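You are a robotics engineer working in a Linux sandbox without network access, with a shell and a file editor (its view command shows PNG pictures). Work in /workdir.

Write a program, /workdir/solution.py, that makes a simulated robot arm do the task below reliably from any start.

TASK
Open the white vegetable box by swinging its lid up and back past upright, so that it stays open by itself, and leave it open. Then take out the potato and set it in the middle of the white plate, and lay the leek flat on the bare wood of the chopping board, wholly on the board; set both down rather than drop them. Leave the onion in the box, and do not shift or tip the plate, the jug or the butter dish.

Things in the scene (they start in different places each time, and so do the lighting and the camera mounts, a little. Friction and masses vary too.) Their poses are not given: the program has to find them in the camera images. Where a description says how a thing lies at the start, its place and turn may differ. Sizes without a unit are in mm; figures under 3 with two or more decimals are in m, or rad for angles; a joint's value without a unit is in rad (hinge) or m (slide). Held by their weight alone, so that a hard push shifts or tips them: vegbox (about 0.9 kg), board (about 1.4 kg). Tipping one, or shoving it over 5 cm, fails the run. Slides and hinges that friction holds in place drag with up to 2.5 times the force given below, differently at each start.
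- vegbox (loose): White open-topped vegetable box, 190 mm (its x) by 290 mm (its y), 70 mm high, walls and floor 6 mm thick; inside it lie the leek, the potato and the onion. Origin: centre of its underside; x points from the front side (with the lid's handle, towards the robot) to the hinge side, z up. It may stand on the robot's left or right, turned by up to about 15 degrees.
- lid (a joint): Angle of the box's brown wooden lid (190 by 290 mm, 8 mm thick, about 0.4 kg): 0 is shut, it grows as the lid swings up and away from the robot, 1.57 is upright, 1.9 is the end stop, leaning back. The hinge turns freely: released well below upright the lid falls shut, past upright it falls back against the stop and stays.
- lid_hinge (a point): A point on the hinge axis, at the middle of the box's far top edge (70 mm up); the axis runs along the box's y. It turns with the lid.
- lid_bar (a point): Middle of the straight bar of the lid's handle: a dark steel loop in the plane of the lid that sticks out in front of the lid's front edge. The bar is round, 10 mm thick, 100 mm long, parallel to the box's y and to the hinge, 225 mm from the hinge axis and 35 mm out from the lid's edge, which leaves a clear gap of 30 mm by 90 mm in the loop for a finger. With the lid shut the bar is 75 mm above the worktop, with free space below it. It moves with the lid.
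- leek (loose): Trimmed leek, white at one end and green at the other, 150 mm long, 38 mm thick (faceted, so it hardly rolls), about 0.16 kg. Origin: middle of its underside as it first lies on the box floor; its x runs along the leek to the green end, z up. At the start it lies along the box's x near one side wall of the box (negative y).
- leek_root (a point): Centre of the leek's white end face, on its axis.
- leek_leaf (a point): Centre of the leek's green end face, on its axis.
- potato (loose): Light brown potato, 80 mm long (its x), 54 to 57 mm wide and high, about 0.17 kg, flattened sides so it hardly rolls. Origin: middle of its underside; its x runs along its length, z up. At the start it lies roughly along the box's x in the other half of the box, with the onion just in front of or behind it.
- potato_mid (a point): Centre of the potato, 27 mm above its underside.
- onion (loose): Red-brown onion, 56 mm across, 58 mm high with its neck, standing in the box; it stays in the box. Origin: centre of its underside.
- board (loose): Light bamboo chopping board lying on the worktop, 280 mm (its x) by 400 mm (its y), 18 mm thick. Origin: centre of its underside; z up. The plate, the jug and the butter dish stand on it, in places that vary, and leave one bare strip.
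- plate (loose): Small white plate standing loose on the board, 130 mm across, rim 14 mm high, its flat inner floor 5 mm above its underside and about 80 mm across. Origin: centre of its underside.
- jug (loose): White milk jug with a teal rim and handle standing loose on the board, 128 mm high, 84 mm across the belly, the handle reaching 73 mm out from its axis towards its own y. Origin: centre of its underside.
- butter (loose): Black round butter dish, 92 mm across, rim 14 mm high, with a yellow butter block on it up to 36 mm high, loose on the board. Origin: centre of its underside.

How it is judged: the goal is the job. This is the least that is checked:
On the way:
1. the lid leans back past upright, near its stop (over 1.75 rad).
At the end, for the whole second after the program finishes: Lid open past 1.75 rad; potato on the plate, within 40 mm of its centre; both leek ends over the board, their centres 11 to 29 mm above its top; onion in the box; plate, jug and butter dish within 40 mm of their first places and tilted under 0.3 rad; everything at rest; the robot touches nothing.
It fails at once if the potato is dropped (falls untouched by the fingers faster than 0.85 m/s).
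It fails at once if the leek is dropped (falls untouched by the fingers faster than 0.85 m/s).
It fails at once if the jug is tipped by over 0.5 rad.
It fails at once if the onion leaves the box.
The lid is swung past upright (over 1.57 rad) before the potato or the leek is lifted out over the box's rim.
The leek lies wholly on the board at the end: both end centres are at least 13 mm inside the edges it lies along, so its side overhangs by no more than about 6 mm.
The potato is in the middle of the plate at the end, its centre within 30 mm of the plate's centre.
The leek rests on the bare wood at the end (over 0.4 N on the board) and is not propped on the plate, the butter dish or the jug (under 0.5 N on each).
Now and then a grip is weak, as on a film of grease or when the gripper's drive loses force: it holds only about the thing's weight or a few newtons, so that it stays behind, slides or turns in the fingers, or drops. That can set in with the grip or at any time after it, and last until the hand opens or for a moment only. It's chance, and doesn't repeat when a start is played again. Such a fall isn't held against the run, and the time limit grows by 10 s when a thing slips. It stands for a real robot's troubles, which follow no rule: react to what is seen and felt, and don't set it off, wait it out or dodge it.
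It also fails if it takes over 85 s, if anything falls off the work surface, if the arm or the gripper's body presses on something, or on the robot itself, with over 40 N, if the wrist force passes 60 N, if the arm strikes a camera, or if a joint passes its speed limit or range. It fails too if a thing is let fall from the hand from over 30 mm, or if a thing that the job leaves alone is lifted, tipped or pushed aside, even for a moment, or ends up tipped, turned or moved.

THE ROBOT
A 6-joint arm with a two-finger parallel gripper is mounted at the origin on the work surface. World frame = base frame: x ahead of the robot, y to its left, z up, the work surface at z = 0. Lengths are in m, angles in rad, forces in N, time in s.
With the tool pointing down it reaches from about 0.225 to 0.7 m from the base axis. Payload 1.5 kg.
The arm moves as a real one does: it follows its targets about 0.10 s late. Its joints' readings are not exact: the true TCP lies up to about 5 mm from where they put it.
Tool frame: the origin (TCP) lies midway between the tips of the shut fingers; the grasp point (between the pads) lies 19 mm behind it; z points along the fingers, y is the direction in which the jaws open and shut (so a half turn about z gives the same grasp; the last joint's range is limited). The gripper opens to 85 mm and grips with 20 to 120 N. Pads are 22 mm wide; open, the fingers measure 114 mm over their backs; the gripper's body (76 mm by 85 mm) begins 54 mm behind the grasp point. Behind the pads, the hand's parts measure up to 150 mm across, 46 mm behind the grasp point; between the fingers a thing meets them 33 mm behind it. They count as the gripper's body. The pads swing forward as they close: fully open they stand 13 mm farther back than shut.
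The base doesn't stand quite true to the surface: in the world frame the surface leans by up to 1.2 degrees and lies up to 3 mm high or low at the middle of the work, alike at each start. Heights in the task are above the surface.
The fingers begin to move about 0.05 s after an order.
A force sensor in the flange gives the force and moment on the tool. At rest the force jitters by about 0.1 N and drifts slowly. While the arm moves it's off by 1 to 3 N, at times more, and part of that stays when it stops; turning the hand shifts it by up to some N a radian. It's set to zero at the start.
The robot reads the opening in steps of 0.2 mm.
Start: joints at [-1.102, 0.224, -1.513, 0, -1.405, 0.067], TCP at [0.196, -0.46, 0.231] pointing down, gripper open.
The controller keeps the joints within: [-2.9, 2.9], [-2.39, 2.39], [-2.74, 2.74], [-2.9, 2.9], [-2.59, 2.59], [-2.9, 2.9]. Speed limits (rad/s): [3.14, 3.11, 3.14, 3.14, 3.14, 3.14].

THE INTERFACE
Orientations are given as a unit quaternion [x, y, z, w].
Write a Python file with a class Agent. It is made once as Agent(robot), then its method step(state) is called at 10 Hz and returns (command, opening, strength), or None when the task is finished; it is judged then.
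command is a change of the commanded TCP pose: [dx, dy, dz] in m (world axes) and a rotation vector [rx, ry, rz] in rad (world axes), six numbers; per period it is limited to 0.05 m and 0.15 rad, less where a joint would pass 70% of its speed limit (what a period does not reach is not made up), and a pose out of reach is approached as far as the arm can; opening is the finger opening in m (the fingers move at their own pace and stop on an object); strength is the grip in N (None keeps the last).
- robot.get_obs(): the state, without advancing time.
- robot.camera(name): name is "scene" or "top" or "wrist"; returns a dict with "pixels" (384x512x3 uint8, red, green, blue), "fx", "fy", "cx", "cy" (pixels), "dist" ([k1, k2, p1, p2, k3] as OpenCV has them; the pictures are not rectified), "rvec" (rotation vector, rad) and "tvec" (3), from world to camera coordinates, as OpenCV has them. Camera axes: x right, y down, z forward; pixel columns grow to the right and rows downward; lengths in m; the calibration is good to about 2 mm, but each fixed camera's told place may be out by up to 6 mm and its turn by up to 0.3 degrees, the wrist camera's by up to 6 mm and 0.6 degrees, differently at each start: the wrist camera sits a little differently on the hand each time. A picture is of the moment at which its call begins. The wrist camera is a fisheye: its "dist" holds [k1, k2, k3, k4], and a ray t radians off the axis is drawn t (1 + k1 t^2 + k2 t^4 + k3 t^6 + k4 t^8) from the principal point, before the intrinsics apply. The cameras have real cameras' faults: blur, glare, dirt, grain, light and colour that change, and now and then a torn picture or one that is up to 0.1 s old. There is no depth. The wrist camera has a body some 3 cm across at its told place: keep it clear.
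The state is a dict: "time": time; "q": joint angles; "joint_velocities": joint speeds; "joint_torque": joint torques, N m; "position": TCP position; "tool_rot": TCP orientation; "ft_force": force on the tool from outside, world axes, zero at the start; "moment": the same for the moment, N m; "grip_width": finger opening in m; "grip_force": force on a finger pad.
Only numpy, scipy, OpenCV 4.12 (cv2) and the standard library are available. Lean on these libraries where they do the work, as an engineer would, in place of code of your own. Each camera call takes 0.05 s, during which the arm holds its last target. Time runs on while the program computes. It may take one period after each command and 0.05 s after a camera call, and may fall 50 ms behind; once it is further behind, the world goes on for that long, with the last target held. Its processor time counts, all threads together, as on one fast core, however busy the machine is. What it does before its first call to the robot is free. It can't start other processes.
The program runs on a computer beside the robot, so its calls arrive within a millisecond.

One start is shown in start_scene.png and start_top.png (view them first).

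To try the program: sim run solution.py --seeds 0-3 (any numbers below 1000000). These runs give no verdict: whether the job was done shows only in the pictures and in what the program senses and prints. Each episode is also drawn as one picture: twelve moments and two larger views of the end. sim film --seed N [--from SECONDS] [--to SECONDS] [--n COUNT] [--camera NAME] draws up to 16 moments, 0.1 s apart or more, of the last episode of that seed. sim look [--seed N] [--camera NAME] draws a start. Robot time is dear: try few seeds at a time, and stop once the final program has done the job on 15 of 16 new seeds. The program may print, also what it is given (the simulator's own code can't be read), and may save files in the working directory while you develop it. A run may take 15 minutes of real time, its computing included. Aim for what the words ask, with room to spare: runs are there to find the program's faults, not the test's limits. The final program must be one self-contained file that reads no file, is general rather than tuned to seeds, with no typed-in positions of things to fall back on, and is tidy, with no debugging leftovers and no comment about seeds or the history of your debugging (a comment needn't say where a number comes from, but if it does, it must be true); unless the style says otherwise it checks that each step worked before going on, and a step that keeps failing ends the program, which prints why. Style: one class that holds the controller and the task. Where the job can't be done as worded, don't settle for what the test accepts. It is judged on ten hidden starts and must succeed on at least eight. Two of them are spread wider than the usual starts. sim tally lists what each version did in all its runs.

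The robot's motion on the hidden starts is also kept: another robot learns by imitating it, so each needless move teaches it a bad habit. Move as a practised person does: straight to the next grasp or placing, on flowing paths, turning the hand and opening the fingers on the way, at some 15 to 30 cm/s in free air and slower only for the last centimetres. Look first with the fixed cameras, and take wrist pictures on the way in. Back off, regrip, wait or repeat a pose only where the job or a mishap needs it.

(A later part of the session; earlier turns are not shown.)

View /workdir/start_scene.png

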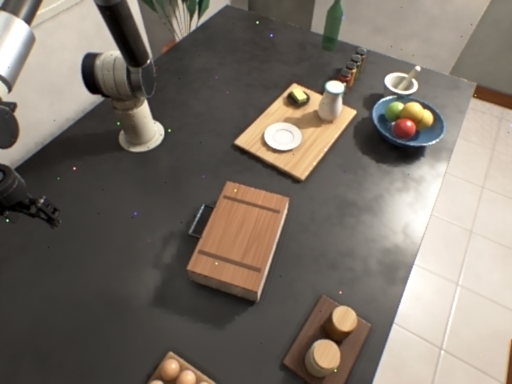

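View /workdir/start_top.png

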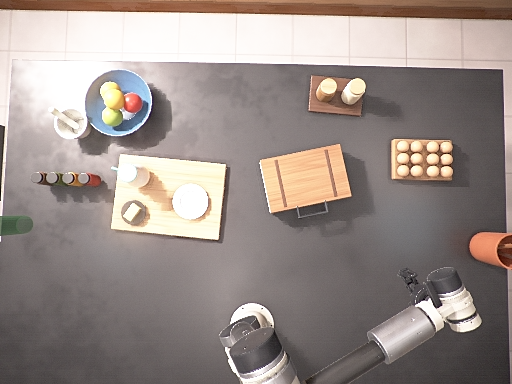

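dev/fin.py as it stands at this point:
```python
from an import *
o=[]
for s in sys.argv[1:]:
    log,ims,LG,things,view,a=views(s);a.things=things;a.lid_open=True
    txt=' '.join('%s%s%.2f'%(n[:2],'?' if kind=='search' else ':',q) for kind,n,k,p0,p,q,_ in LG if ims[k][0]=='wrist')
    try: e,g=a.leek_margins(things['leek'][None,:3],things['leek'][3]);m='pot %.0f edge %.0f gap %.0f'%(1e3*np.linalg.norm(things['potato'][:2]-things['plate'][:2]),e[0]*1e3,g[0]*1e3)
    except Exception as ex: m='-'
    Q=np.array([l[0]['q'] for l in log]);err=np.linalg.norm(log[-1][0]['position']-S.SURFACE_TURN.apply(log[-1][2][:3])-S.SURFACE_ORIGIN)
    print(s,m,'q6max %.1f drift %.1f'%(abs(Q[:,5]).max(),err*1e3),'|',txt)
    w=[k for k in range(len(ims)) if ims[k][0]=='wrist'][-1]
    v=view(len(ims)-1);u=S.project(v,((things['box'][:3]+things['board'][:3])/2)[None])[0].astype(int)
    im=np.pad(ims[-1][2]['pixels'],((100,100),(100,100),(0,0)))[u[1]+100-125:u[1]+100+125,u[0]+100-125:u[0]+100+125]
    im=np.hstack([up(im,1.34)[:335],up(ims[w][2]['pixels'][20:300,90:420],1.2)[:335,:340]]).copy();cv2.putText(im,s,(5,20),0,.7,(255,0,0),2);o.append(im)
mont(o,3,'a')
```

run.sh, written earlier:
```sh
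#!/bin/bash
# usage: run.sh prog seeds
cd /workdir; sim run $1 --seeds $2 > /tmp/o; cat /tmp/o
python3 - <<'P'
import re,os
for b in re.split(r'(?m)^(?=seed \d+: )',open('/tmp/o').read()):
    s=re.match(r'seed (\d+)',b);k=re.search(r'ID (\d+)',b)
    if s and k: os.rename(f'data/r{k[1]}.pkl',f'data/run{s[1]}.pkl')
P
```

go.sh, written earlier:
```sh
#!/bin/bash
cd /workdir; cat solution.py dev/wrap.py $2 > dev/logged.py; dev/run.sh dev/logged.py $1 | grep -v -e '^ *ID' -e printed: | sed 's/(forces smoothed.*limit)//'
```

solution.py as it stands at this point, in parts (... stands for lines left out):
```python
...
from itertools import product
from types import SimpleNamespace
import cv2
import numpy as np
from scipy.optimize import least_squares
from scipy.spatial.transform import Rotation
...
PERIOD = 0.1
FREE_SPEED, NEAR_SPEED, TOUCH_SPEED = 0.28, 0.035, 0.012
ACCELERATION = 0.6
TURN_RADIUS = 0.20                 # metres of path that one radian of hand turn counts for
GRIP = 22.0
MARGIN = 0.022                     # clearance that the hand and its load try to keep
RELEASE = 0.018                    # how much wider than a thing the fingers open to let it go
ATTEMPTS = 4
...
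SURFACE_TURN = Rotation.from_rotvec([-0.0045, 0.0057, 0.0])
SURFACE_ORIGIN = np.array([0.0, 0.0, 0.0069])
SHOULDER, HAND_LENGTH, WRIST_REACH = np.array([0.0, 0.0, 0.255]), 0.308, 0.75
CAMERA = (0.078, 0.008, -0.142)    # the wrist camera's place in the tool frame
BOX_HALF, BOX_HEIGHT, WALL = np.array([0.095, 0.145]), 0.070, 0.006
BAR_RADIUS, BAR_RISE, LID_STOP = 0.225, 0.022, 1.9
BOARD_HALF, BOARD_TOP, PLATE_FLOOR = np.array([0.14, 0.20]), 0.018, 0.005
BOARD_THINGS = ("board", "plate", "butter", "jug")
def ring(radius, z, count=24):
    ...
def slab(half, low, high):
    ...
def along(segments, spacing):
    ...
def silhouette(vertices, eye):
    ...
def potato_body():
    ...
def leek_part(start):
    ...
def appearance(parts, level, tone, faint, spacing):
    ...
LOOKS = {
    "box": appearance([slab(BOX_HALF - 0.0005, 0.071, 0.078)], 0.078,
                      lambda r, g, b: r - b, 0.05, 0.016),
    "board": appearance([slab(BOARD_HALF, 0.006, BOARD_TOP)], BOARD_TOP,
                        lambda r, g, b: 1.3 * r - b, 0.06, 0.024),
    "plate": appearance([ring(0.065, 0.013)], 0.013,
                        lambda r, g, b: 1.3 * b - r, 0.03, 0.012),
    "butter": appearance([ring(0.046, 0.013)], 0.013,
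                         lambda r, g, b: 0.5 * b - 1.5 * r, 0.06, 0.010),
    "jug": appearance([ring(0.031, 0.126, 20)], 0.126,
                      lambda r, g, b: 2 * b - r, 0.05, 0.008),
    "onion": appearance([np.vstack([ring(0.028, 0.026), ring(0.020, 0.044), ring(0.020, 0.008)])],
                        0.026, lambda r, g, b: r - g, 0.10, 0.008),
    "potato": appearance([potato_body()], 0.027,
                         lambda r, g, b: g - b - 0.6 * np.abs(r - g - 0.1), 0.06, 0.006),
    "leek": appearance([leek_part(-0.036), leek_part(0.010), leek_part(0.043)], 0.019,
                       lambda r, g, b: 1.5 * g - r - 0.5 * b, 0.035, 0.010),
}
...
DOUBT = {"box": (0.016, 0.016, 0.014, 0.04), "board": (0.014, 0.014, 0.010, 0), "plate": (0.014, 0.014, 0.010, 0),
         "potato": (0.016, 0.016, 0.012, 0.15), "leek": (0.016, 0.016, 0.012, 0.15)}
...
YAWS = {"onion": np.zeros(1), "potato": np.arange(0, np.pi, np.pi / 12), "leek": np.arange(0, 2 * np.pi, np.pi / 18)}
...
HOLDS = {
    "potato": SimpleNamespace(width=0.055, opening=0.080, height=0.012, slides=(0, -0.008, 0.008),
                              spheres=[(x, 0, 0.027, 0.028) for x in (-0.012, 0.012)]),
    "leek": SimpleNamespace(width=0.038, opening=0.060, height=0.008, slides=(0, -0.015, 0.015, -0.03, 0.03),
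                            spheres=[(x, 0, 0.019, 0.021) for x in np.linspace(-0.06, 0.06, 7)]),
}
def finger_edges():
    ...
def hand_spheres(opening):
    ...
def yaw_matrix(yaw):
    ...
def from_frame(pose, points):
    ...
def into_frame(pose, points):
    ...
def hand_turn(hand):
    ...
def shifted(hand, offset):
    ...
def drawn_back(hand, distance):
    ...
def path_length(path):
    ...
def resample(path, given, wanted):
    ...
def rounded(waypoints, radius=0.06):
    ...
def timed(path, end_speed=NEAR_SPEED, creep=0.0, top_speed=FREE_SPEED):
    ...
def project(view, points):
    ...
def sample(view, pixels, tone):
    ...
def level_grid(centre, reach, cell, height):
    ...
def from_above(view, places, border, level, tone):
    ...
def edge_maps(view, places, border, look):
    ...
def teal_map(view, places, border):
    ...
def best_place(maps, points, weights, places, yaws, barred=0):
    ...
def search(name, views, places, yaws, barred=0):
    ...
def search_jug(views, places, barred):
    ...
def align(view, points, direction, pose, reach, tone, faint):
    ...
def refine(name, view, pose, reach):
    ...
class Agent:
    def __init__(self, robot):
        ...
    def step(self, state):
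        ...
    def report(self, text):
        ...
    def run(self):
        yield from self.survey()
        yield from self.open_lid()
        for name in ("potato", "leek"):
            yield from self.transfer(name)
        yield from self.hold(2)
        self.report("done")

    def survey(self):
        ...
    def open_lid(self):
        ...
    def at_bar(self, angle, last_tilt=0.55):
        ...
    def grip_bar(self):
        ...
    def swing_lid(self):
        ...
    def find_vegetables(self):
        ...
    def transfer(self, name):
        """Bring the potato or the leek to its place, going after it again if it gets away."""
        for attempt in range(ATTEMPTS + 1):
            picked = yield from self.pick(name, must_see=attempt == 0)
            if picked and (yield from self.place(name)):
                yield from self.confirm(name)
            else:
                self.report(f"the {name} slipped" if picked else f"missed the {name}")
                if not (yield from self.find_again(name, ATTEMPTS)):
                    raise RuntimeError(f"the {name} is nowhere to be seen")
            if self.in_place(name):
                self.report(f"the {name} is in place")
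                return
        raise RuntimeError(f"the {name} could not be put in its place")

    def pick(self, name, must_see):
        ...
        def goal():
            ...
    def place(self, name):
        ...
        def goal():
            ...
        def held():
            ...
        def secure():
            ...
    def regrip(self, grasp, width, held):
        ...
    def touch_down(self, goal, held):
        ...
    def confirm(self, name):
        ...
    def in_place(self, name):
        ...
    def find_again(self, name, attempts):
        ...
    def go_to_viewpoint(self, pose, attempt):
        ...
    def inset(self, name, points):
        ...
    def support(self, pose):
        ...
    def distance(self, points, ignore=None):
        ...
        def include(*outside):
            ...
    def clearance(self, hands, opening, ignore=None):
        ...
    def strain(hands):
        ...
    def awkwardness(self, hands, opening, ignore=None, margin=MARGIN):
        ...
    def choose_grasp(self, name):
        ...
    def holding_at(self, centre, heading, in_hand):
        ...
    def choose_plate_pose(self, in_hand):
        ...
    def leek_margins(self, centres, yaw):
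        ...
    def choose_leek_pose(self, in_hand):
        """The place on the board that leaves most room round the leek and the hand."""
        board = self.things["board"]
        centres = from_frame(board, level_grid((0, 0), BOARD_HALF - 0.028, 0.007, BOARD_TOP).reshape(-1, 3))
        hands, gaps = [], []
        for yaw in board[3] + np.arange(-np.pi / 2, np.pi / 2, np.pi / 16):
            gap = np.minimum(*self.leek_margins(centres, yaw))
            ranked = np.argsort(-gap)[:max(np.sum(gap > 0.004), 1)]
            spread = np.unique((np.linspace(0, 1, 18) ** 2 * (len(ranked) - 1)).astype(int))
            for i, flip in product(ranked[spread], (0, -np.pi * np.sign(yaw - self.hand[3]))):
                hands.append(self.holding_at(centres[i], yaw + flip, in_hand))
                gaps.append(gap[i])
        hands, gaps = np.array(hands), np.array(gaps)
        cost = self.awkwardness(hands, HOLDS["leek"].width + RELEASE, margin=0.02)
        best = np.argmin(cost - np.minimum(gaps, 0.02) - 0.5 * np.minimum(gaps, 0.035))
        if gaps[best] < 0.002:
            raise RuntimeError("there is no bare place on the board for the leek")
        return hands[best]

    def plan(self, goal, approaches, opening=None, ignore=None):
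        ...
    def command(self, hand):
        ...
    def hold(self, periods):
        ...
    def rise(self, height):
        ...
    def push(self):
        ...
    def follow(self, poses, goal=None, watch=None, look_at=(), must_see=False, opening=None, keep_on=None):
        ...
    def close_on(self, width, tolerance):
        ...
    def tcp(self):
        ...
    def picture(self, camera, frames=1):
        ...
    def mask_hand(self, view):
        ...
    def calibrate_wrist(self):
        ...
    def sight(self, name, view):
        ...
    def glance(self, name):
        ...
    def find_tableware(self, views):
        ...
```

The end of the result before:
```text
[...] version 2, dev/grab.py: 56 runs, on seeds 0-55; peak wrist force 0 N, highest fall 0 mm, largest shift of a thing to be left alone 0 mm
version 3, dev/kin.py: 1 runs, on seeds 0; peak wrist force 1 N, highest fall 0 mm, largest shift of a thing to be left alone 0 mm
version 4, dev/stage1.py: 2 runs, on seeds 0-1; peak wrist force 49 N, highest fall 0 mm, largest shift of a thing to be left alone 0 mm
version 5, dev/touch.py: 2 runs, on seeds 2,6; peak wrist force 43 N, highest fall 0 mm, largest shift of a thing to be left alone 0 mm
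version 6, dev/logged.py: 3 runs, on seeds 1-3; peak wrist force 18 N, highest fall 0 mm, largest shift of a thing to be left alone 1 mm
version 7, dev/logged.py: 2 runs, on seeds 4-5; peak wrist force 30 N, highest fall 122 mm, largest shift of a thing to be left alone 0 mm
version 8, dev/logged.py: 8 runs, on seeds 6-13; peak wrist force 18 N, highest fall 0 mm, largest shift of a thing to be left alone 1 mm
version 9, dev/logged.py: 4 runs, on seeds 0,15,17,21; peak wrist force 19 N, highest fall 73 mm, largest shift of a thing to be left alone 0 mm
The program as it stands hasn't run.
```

```bash
cd /workdir && python3 - <<'E'
s=open('solution.py').read()
old='''        cost = self.awkwardness(hands, HOLDS["leek"].width + RELEASE, margin=0.02)
'''
new='''        opening = HOLDS["leek"].width + RELEASE
        cost = (self.awkwardness(hands, opening, margin=0.02)
                + 4 * np.maximum(0.006 - self.clearance(hands, opening), 0))
'''
assert old in s
open('solution.py','w').write(s.replace(old,new))
E
cd dev && time python3 mock.py 160
```

```bash
cd /workdir && cat dev/wrap.py dev/run.sh dev/drop.py dev/drop2.py
```

```text
32 [ 0.55  0.2   0.   -0.13] True 21.5 0.0 0.783 0.491 0.864 0.027 [-0.015  0.009  0.045  0.005  0.006]
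time err limit speed q5 clear [24.8     0.      0.88    0.7068  0.9771  0.0296] [18.      0.      0.5695  0.4164  0.5149  0.0171]

real	0m30.970s
user	1m56.513s
sys	0m1.341s
```

```text

import pickle as _pk, time as _tm, copy as _cp, traceback as _tb
_Base=Agent;_refine=refine;_search=search;_LOG=[]
def refine(name,view,pose,reach):
    r=_refine(name,view,pose,reach);_LOG.append(('refine',name,view.k,pose.copy(),r[0].copy(),r[1],reach));return r
def search(name,views,places,yaws,barred=0):
    r=_search(name,views,places,yaws,barred);_LOG.append(('search',name,views[0].k,None,r[0].copy(),r[1],None));return r
class _Rob:
    def __init__(s,r,a): s.r=r;s.a=a
    def camera(s,n):
        c=s.r.camera(n);s.a.ims.append((n,s.a.state,c,s.a.load.copy()));return c
    def get_obs(s): return s.r.get_obs()
class Agent(_Base):
    def __init__(s,r):
        s.ims=[];s.log=[];super().__init__(_Rob(r,s))
    def picture(s,c,frames=1):
        v=super().picture(c,frames);v.k=len(s.ims)-1;return v
    def step(s,st):
        t=_tm.process_time()
        try: c=super().step(st)
        except Exception: print(_tb.format_exc());c=None
        s.log.append((st,c,s.hand.copy(),_tm.process_time()-t))
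        if c is None:
            k='%06d'%(int(abs([i for i in s.ims if i[0]=='top'][0][2]['tvec'][0])*1e9)%1000000); print('ID',k)
            s.robot.camera('top');s.robot.camera('scene')
            _pk.dump((s.log,s.ims,_LOG,s.things,s.mount),open('/workdir/data/r%s.pkl'%k,'wb'))
        return c
#!/bin/bash
# usage: run.sh prog seeds
cd /workdir; sim run $1 --seeds $2 > /tmp/o; cat /tmp/o
python3 - <<'P'
import re,os
for b in re.split(r'(?m)^(?=seed \d+: )',open('/tmp/o').read()):
    s=re.match(r'seed (\d+)',b);k=re.search(r'ID (\d+)',b)
    if s and k: os.rename(f'data/r{k[1]}.pkl',f'data/run{s[1]}.pkl')
P

_Logged=Agent
class Agent(_Logged):
    """lets go once per vegetable at a random moment of the carry"""
    n=0;done=None;left=0
    def step(s,st):
        c=super().step(st)
        if s.done is None:
            s.done=set();s.rng=np.random.default_rng(int(abs(s.things['box'][0])*1e7));s.at=s.rng.uniform(.1,.95,2)
        if c is None: return c
        if len(s.load):
            key=len(s.load)>2
            if s.n==0: s.p0=s.hand[:2].copy()
            s.n+=1
            tgt=s.things['board' if key else 'plate'][:2]
            if key not in s.done and np.linalg.norm(s.hand[:2]-s.p0)>s.at[int(key)]*np.linalg.norm(tgt-s.p0)*(.85 if key else 1):
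                s.done.add(key);s.left=3;print('LET GO',round(st['time'],1),s.hand[:3].round(3))
        else: s.n=0
        if s.left:
            s.left-=1;return c[0],st['grip_width']+.004,c[2]
        return c

_Logged=Agent
class Agent(_Logged):
    """lets the bar go once early in the swing, and each vegetable once over the board"""
    done=None;left=0
    def step(s,st):
        c=super().step(st)
        if s.done is None: s.done=set()
        if c is None: return c
        if not s.lid_open and s.opening==0 and s.hand[2]>.085 and 'lid' not in s.done:
            s.done.add('lid');s.left=2;print('LET GO lid',round(st['time'],1))
        if len(s.load):
            key=len(s.load)>2
            if key not in s.done and s.inset('board',s.hand[:3])>(0.02 if key else -0.01):
                s.done.add(key);s.left=2;print('LET GO',round(st['time'],1),s.hand[:3].round(3))
        if s.left:
            s.left-=1;return c[0],st['grip_width']+.004,c[2]
        return c
```

```bash
cd /workdir && dev/go.sh 60-63 && cd dev && python3 fin.py 60 61 62 63
```

```text
seed 60: ran (25.71 s, 0.06 s of it while the program computed)
  peaks : {'wrist_N': 18.19, 'joint_speed': 0.34}
    7.8 s: the lid is open
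    15.3 s: the potato is in place
    24.1 s: the leek is in place
    24.3 s: done
seed 61: ran (26.17 s, 0.07 s of it while the program computed)
  peaks : {'wrist_N': 14.6, 'joint_speed': 0.36}
    7.7 s: the lid is open
    14.8 s: the potato is in place
    18.1 s: the grip on the leek is weak; gripping it afresh
    24.5 s: the leek is in place
    24.8 s: done
seed 62: ran (26.53 s, 0.13 s of it while the program computed)
  peaks : {'wrist_N': 19.95, 'joint_speed': 0.36}
    7.9 s: the lid is open
    15.6 s: the potato is in place
    24.9 s: the leek is in place
    25.1 s: done
seed 63: ran (23.56 s, 0.06 s of it while the program computed)
  peaks : {'wrist_N': 20.47, 'joint_speed': 0.37}
    7.6 s: the lid is open
    14.5 s: the potato is in place
    21.9 s: the leek is in place
    22.2 s: done
seed 60 drawn, picture: /workdir/pics/film_86_60.png
seed 61 drawn, picture: /workdir/pics/film_86_61.png
seed 62 drawn, picture: /workdir/pics/film_86_62.png
seed 63 drawn, picture: /workdir/pics/film_86_63.png
4 run
60 pot 2 edge 62 gap 46 q6max 1.2 drift 0.7 | bo:1.00 bo:1.00 on?0.72 on:1.00 po?0.73 po:1.00 le?0.76 le:0.96 po:1.00 pl:1.00 pl:1.00 pl:1.00 po:0.94 le:0.90 bo:0.81 bo:0.86 le:0.91
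61 pot 3 edge 37 gap 35 q6max 1.2 drift 0.7 | bo:0.98 bo:1.00 on?0.70 on:1.00 po?0.73 po:1.00 le?0.73 le:0.99 po:1.00 pl:1.00 pl:1.00 po:0.84 le:0.88 bo:0.88 bo:0.86 le:0.94
62 pot 4 edge 43 gap 37 q6max 1.1 drift 0.7 | bo:1.00 on?0.67 on:1.00 po?0.75 po:1.00 le?0.65 le:0.89 po:1.00 pl:1.00 pl:1.00 pl:1.00 po:0.91 le:0.88 bo:0.89 bo:0.86 le:0.87
63 pot 6 edge 30 gap 33 q6max 1.1 drift 0.5 | bo:1.00 bo:1.00 on?0.69 on:1.00 po?0.75 po:1.00 le?0.58 le:0.82 po:0.93 pl:1.00 pl:1.00 pl:1.00 po:0.94 le:0.82 bo:0.85 bo:0.88 bo:0.88 le:0.79
```

View /workdir/pics/a.png

View /workdir/pics/film_86_61.png

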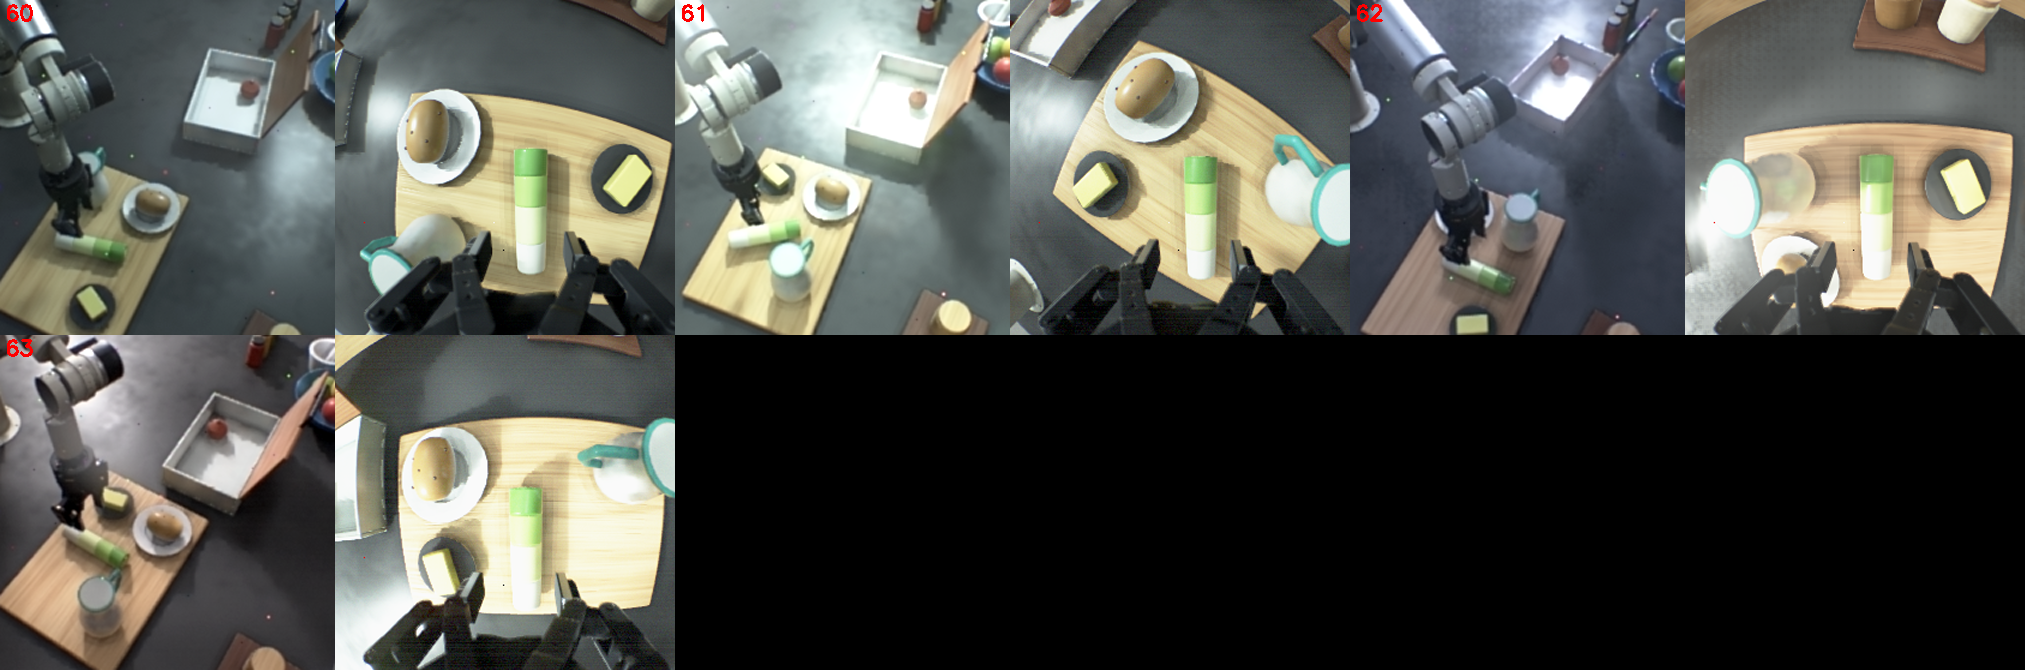

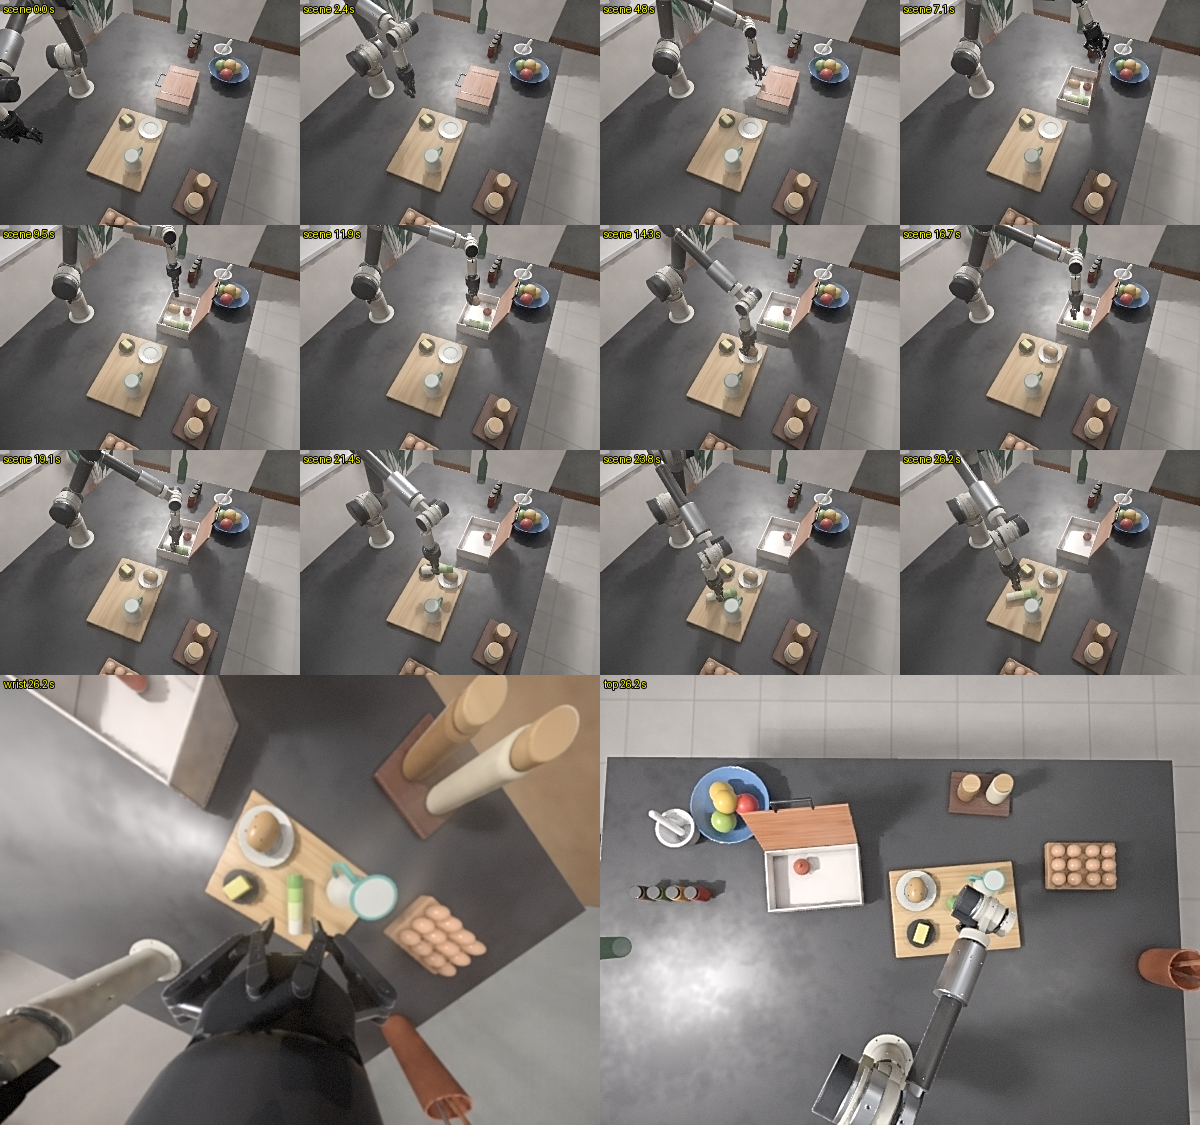

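```bash
cd /workdir/dev && python3 an.py 60 61 62 63 >/dev/null; python3 - <<'E'
import pickle,numpy as np
log=pickle.load(open('../data/run61.pkl','rb'))[0]
for st,c,h,t in log:
    if 17.0<st['time']<20.2: print('%.1f'%st['time'],h[:3].round(4),'w %.4f f %.1f'%(st['grip_width'],st['grip_force']),np.round(st['ft_force'],1),c and c[1])
E
```

View /workdir/pics/b.png

```text
17.1 [0.5773 0.1651 0.0229] w 0.0600 f 0.0 [-4.1  1.3  0.7] 0.06
17.2 [0.5773 0.1651 0.0179] w 0.0600 f 0.0 [-4.5  1.3 -0.3] 0.06
17.3 [0.5773 0.1651 0.014 ] w 0.0600 f 0.0 [-3.5  1.6 -0.9] 0.06
17.4 [0.5773 0.1651 0.014 ] w 0.0600 f 0.0 [-3.6  0.4 -0.2] 0.0
17.5 [0.5773 0.1651 0.014 ] w 0.0541 f 0.0 [-3.2  0.6 -0.6] 0.0
17.6 [0.5773 0.1651 0.014 ] w 0.0394 f 0.0 [-3.8  0.6 -0.4] 0.0
17.7 [0.5773 0.1651 0.0191] w 0.0374 f 23.2 [-4.4  1.1  4.1] 0.0
17.8 [0.5773 0.1651 0.0299] w 0.0374 f 23.2 [-4.4  1.3  3.9] 0.0
17.9 [0.5773 0.1651 0.0354] w 0.0378 f 8.8 [-3.1  1.  -1.5] 0.0
18.0 [0.5773 0.1651 0.037 ] w 0.0378 f 4.3 [-4.   0.9 -1.4] 0.0
18.1 [0.5773 0.1651 0.0346] w 0.0353 f 0.6 [-3.7  1.2 -0.4] 0.0
18.2 [0.5773 0.1651 0.0322] w 0.0266 f 4.8 [-3.7 -0.1  6.8] 0.0
18.3 [0.5773 0.1651 0.0298] w 0.0262 f 4.9 [-4.2 -0.2  6.7] 0.0
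18.4 [0.5773 0.1651 0.0274] w 0.0262 f 4.9 [-4.1 -0.1  6.7] 0.0
18.5 [0.5773 0.1651 0.037 ] w 0.0264 f 9.9 [-4.7 -1.6 14.2] 0.0
18.6 [0.5773 0.1651 0.037 ] w 0.0285 f 2.5 [-3.1 -0.4  4. ] 0.05
18.7 [0.5773 0.1651 0.0332] w 0.0345 f 0.0 [-3.1  1.2 -0.4] 0.05
18.8 [0.5773 0.1651 0.0269] w 0.0490 f 0.0 [-3.3  0.9  0.3] 0.05
18.9 [0.5773 0.1651 0.0215] w 0.0500 f 0.0 [-4.7  0.5  0.3] 0.05
19.0 [0.5773 0.1651 0.0174] w 0.0500 f 0.0 [-4.5  1.4  0.1] 0.05
19.1 [0.5773 0.1651 0.014 ] w 0.0500 f 0.0 [-3.4  1.7  1. ] 0.05
19.2 [0.5773 0.1651 0.014 ] w 0.0500 f 0.0 [-4.3  1.4 -0.2] 0.0
19.3 [0.5773 0.1651 0.014 ] w 0.0441 f 0.0 [-3.7  0.8  0.2] 0.0
19.4 [0.5773 0.1651 0.014 ] w 0.0374 f 23.6 [-4.5  1.1  5.5] 0.0
19.5 [0.5773 0.1651 0.0191] w 0.0374 f 23.7 [-4.7  1.2  5.9] 0.0
19.6 [0.5773 0.1651 0.0299] w 0.0374 f 23.7 [-4.7  1.2  5.9] 0.0
19.7 [0.5773 0.1651 0.0468] w 0.0374 f 22.8 [-2.5  0.9 -1.4] 0.0
19.8 [0.5772 0.1648 0.0688] w 0.0374 f 22.8 [-4.4  1.1 -3.6] 0.0
19.9 [0.5764 0.1623 0.0882] w 0.0374 f 22.8 [-4.2  1.6 -1.4] 0.0
20.0 [0.5744 0.1557 0.1038] w 0.0374 f 22.8 [-2.5  0.4 -1.5] 0.0
20.1 [0.571  0.1447 0.1156] w 0.0374 f 22.8 [-3.5  1.3 -1.1] 0.0
20.2 [0.5663 0.1298 0.1224] w 0.0374 f 22.8 [-4.6  3.2 -2. ] 0.0
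```

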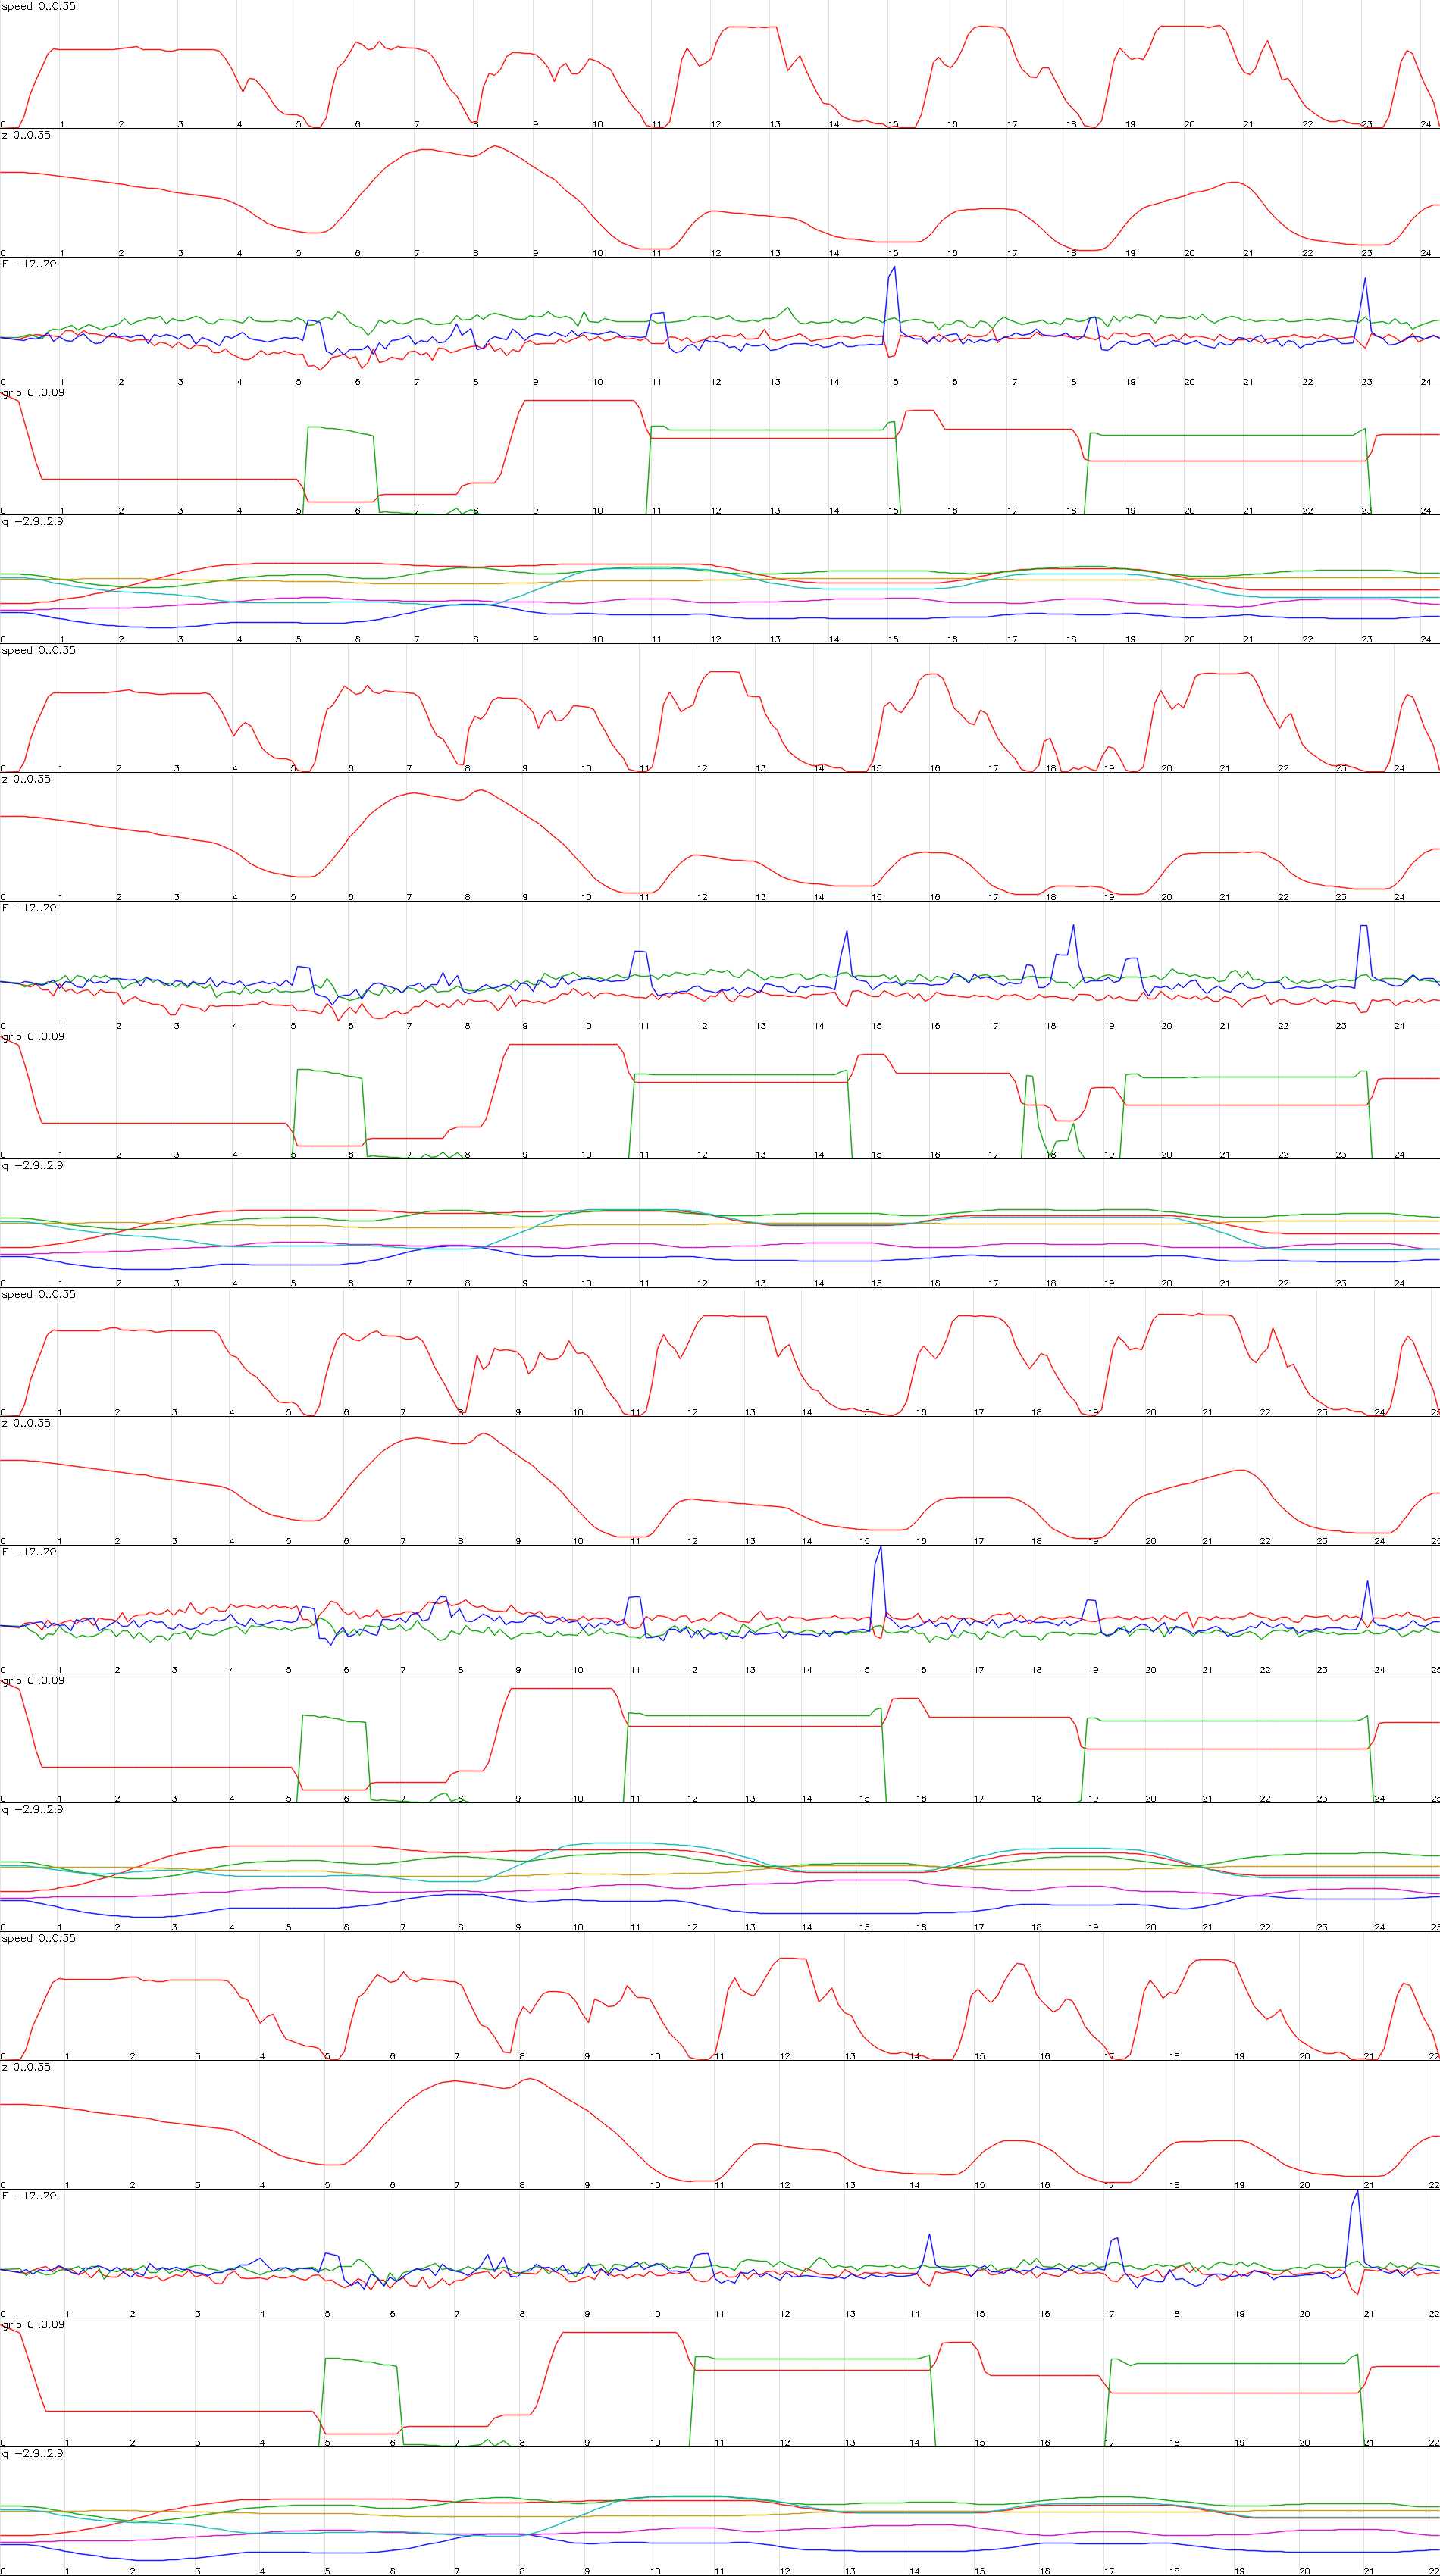

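```bash
cd /workdir && python3 - <<'E'
s=open('solution.py').read()
def rep(a,b):
    global s
    assert s.count(a)==1,a
    s=s.replace(a,b)
rep('''        for name in ("potato", "leek"):
            yield from self.transfer(name)
''','''        yield from self.transfer("potato")
        mishaps = yield from self.transfer("leek")
        if any(np.linalg.norm(at - self.things["plate"][:2]) < 0.15 for at in mishaps):
            yield from self.confirm("potato")          # the leek may have knocked it
            if not self.in_place("potato"):
                yield from self.transfer("potato")
''')
rep('''going after it again if it gets away."""
        for attempt''','''going after it again if it gets away.
        Returns where the hand was each time that it did."""
        mishaps = []
        for attempt''')
rep('''else f"missed the {name}")
''','''else f"missed the {name}")
                mishaps.append(self.hand[:2])
''')
rep('''is in place")
                return
''','''is in place")
                return mishaps
''')
open('solution.py','w').write(s)
E
dev/go.sh 64-66 dev/drop2.py && cd dev && python3 fin.py 64 65 66
```

```text
seed 64: ran (44.47 s, 0.07 s of it while the program computed)
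  peaks : {'wrist_N': 11.67, 'joint_speed': 0.38}
    LET GO lid 5.5
    6.3 s: the lid did not open
    10.6 s: the lid is open
    LET GO 16.1 [ 0.509 -0.059  0.103]
    16.9 s: the potato slipped
    25.1 s: the potato is in place
    LET GO 30.6 [ 0.438 -0.102  0.102]
    31.4 s: the leek slipped
    41.2 s: the leek is in place
    43.1 s: done
seed 65: stopped at 35.60 s: the force at the wrist passed 60 N (35.6 s, 0.12 s of it while the program computed)
  peaks : {'wrist_N': 60.97, 'joint_speed': 0.37}
    LET GO lid 5.3
    6.1 s: the lid did not open
    10.5 s: the lid is open
    LET GO 15.2 [0.487 0.023 0.105]
    16.1 s: the potato slipped
    23.8 s: the potato is in place
    LET GO 28.0 [ 0.504 -0.011  0.125]
    28.8 s: the leek slipped
    33.2 s: the leek slipped
seed 66: ran (23.32 s, 0.07 s of it while the program computed)
  peaks : {'wrist_N': 6.65, 'joint_speed': 0.39}
    LET GO lid 5.3
    6.1 s: the lid did not open
    11.0 s: the lid is open
    LET GO 15.9 [ 0.566 -0.094  0.105]
    16.7 s: the potato slipped
    Stopped at 21.8 s: the potato is nowhere to be seen
seed 64 drawn, picture: /workdir/pics/film_89_64.png
seed 65 drawn, picture: /workdir/pics/film_89_65.png
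seed 66 drawn, picture: /workdir/pics/film_89_66.png
3 run
64 pot 5 edge 42 gap 34 q6max 1.2 drift 1.4 | bo:1.00 bo:1.00 on?0.64 on:1.00 po?0.69 po:1.00 le?0.76 le:0.93 po:1.00 po?0.36 po:0.36 po?0.53 po:1.00 po:1.00 po:1.00 pl:1.00 pl:1.00 po:0.90 le:0.92 le?0.46 le:0.46 le?0.66 le:0.78 le:0.84 le:0.83 bo:0.78 bo:0.84 le:0.88 pl:0.96 po:0.28 pl:0.88 po:0.22 po?0.75 po:1.00
Traceback (most recent call last):
  File "/workdir/dev/fin.py", line 4, in <module>
    log,ims,LG,things,view,a=views(s);a.things=things;a.lid_open=True
                             ~~~~~^^^
  File "/workdir/dev/an.py", line 4, in views
    log,ims,LG,things,mount=RUN(s)
                            ~~~^^^
  File "/workdir/dev/u.py", line 5, in RUN
    def RUN(s): return pickle.load(open(f'/workdir/data/run{s}.pkl','rb'))
                                   ~~~~^^^^^^^^^^^^^^^^^^^^^^^^^^^^^^^^^^
FileNotFoundError: [Errno 2] No such file or directory: '/workdir/data/run65.pkl'
```

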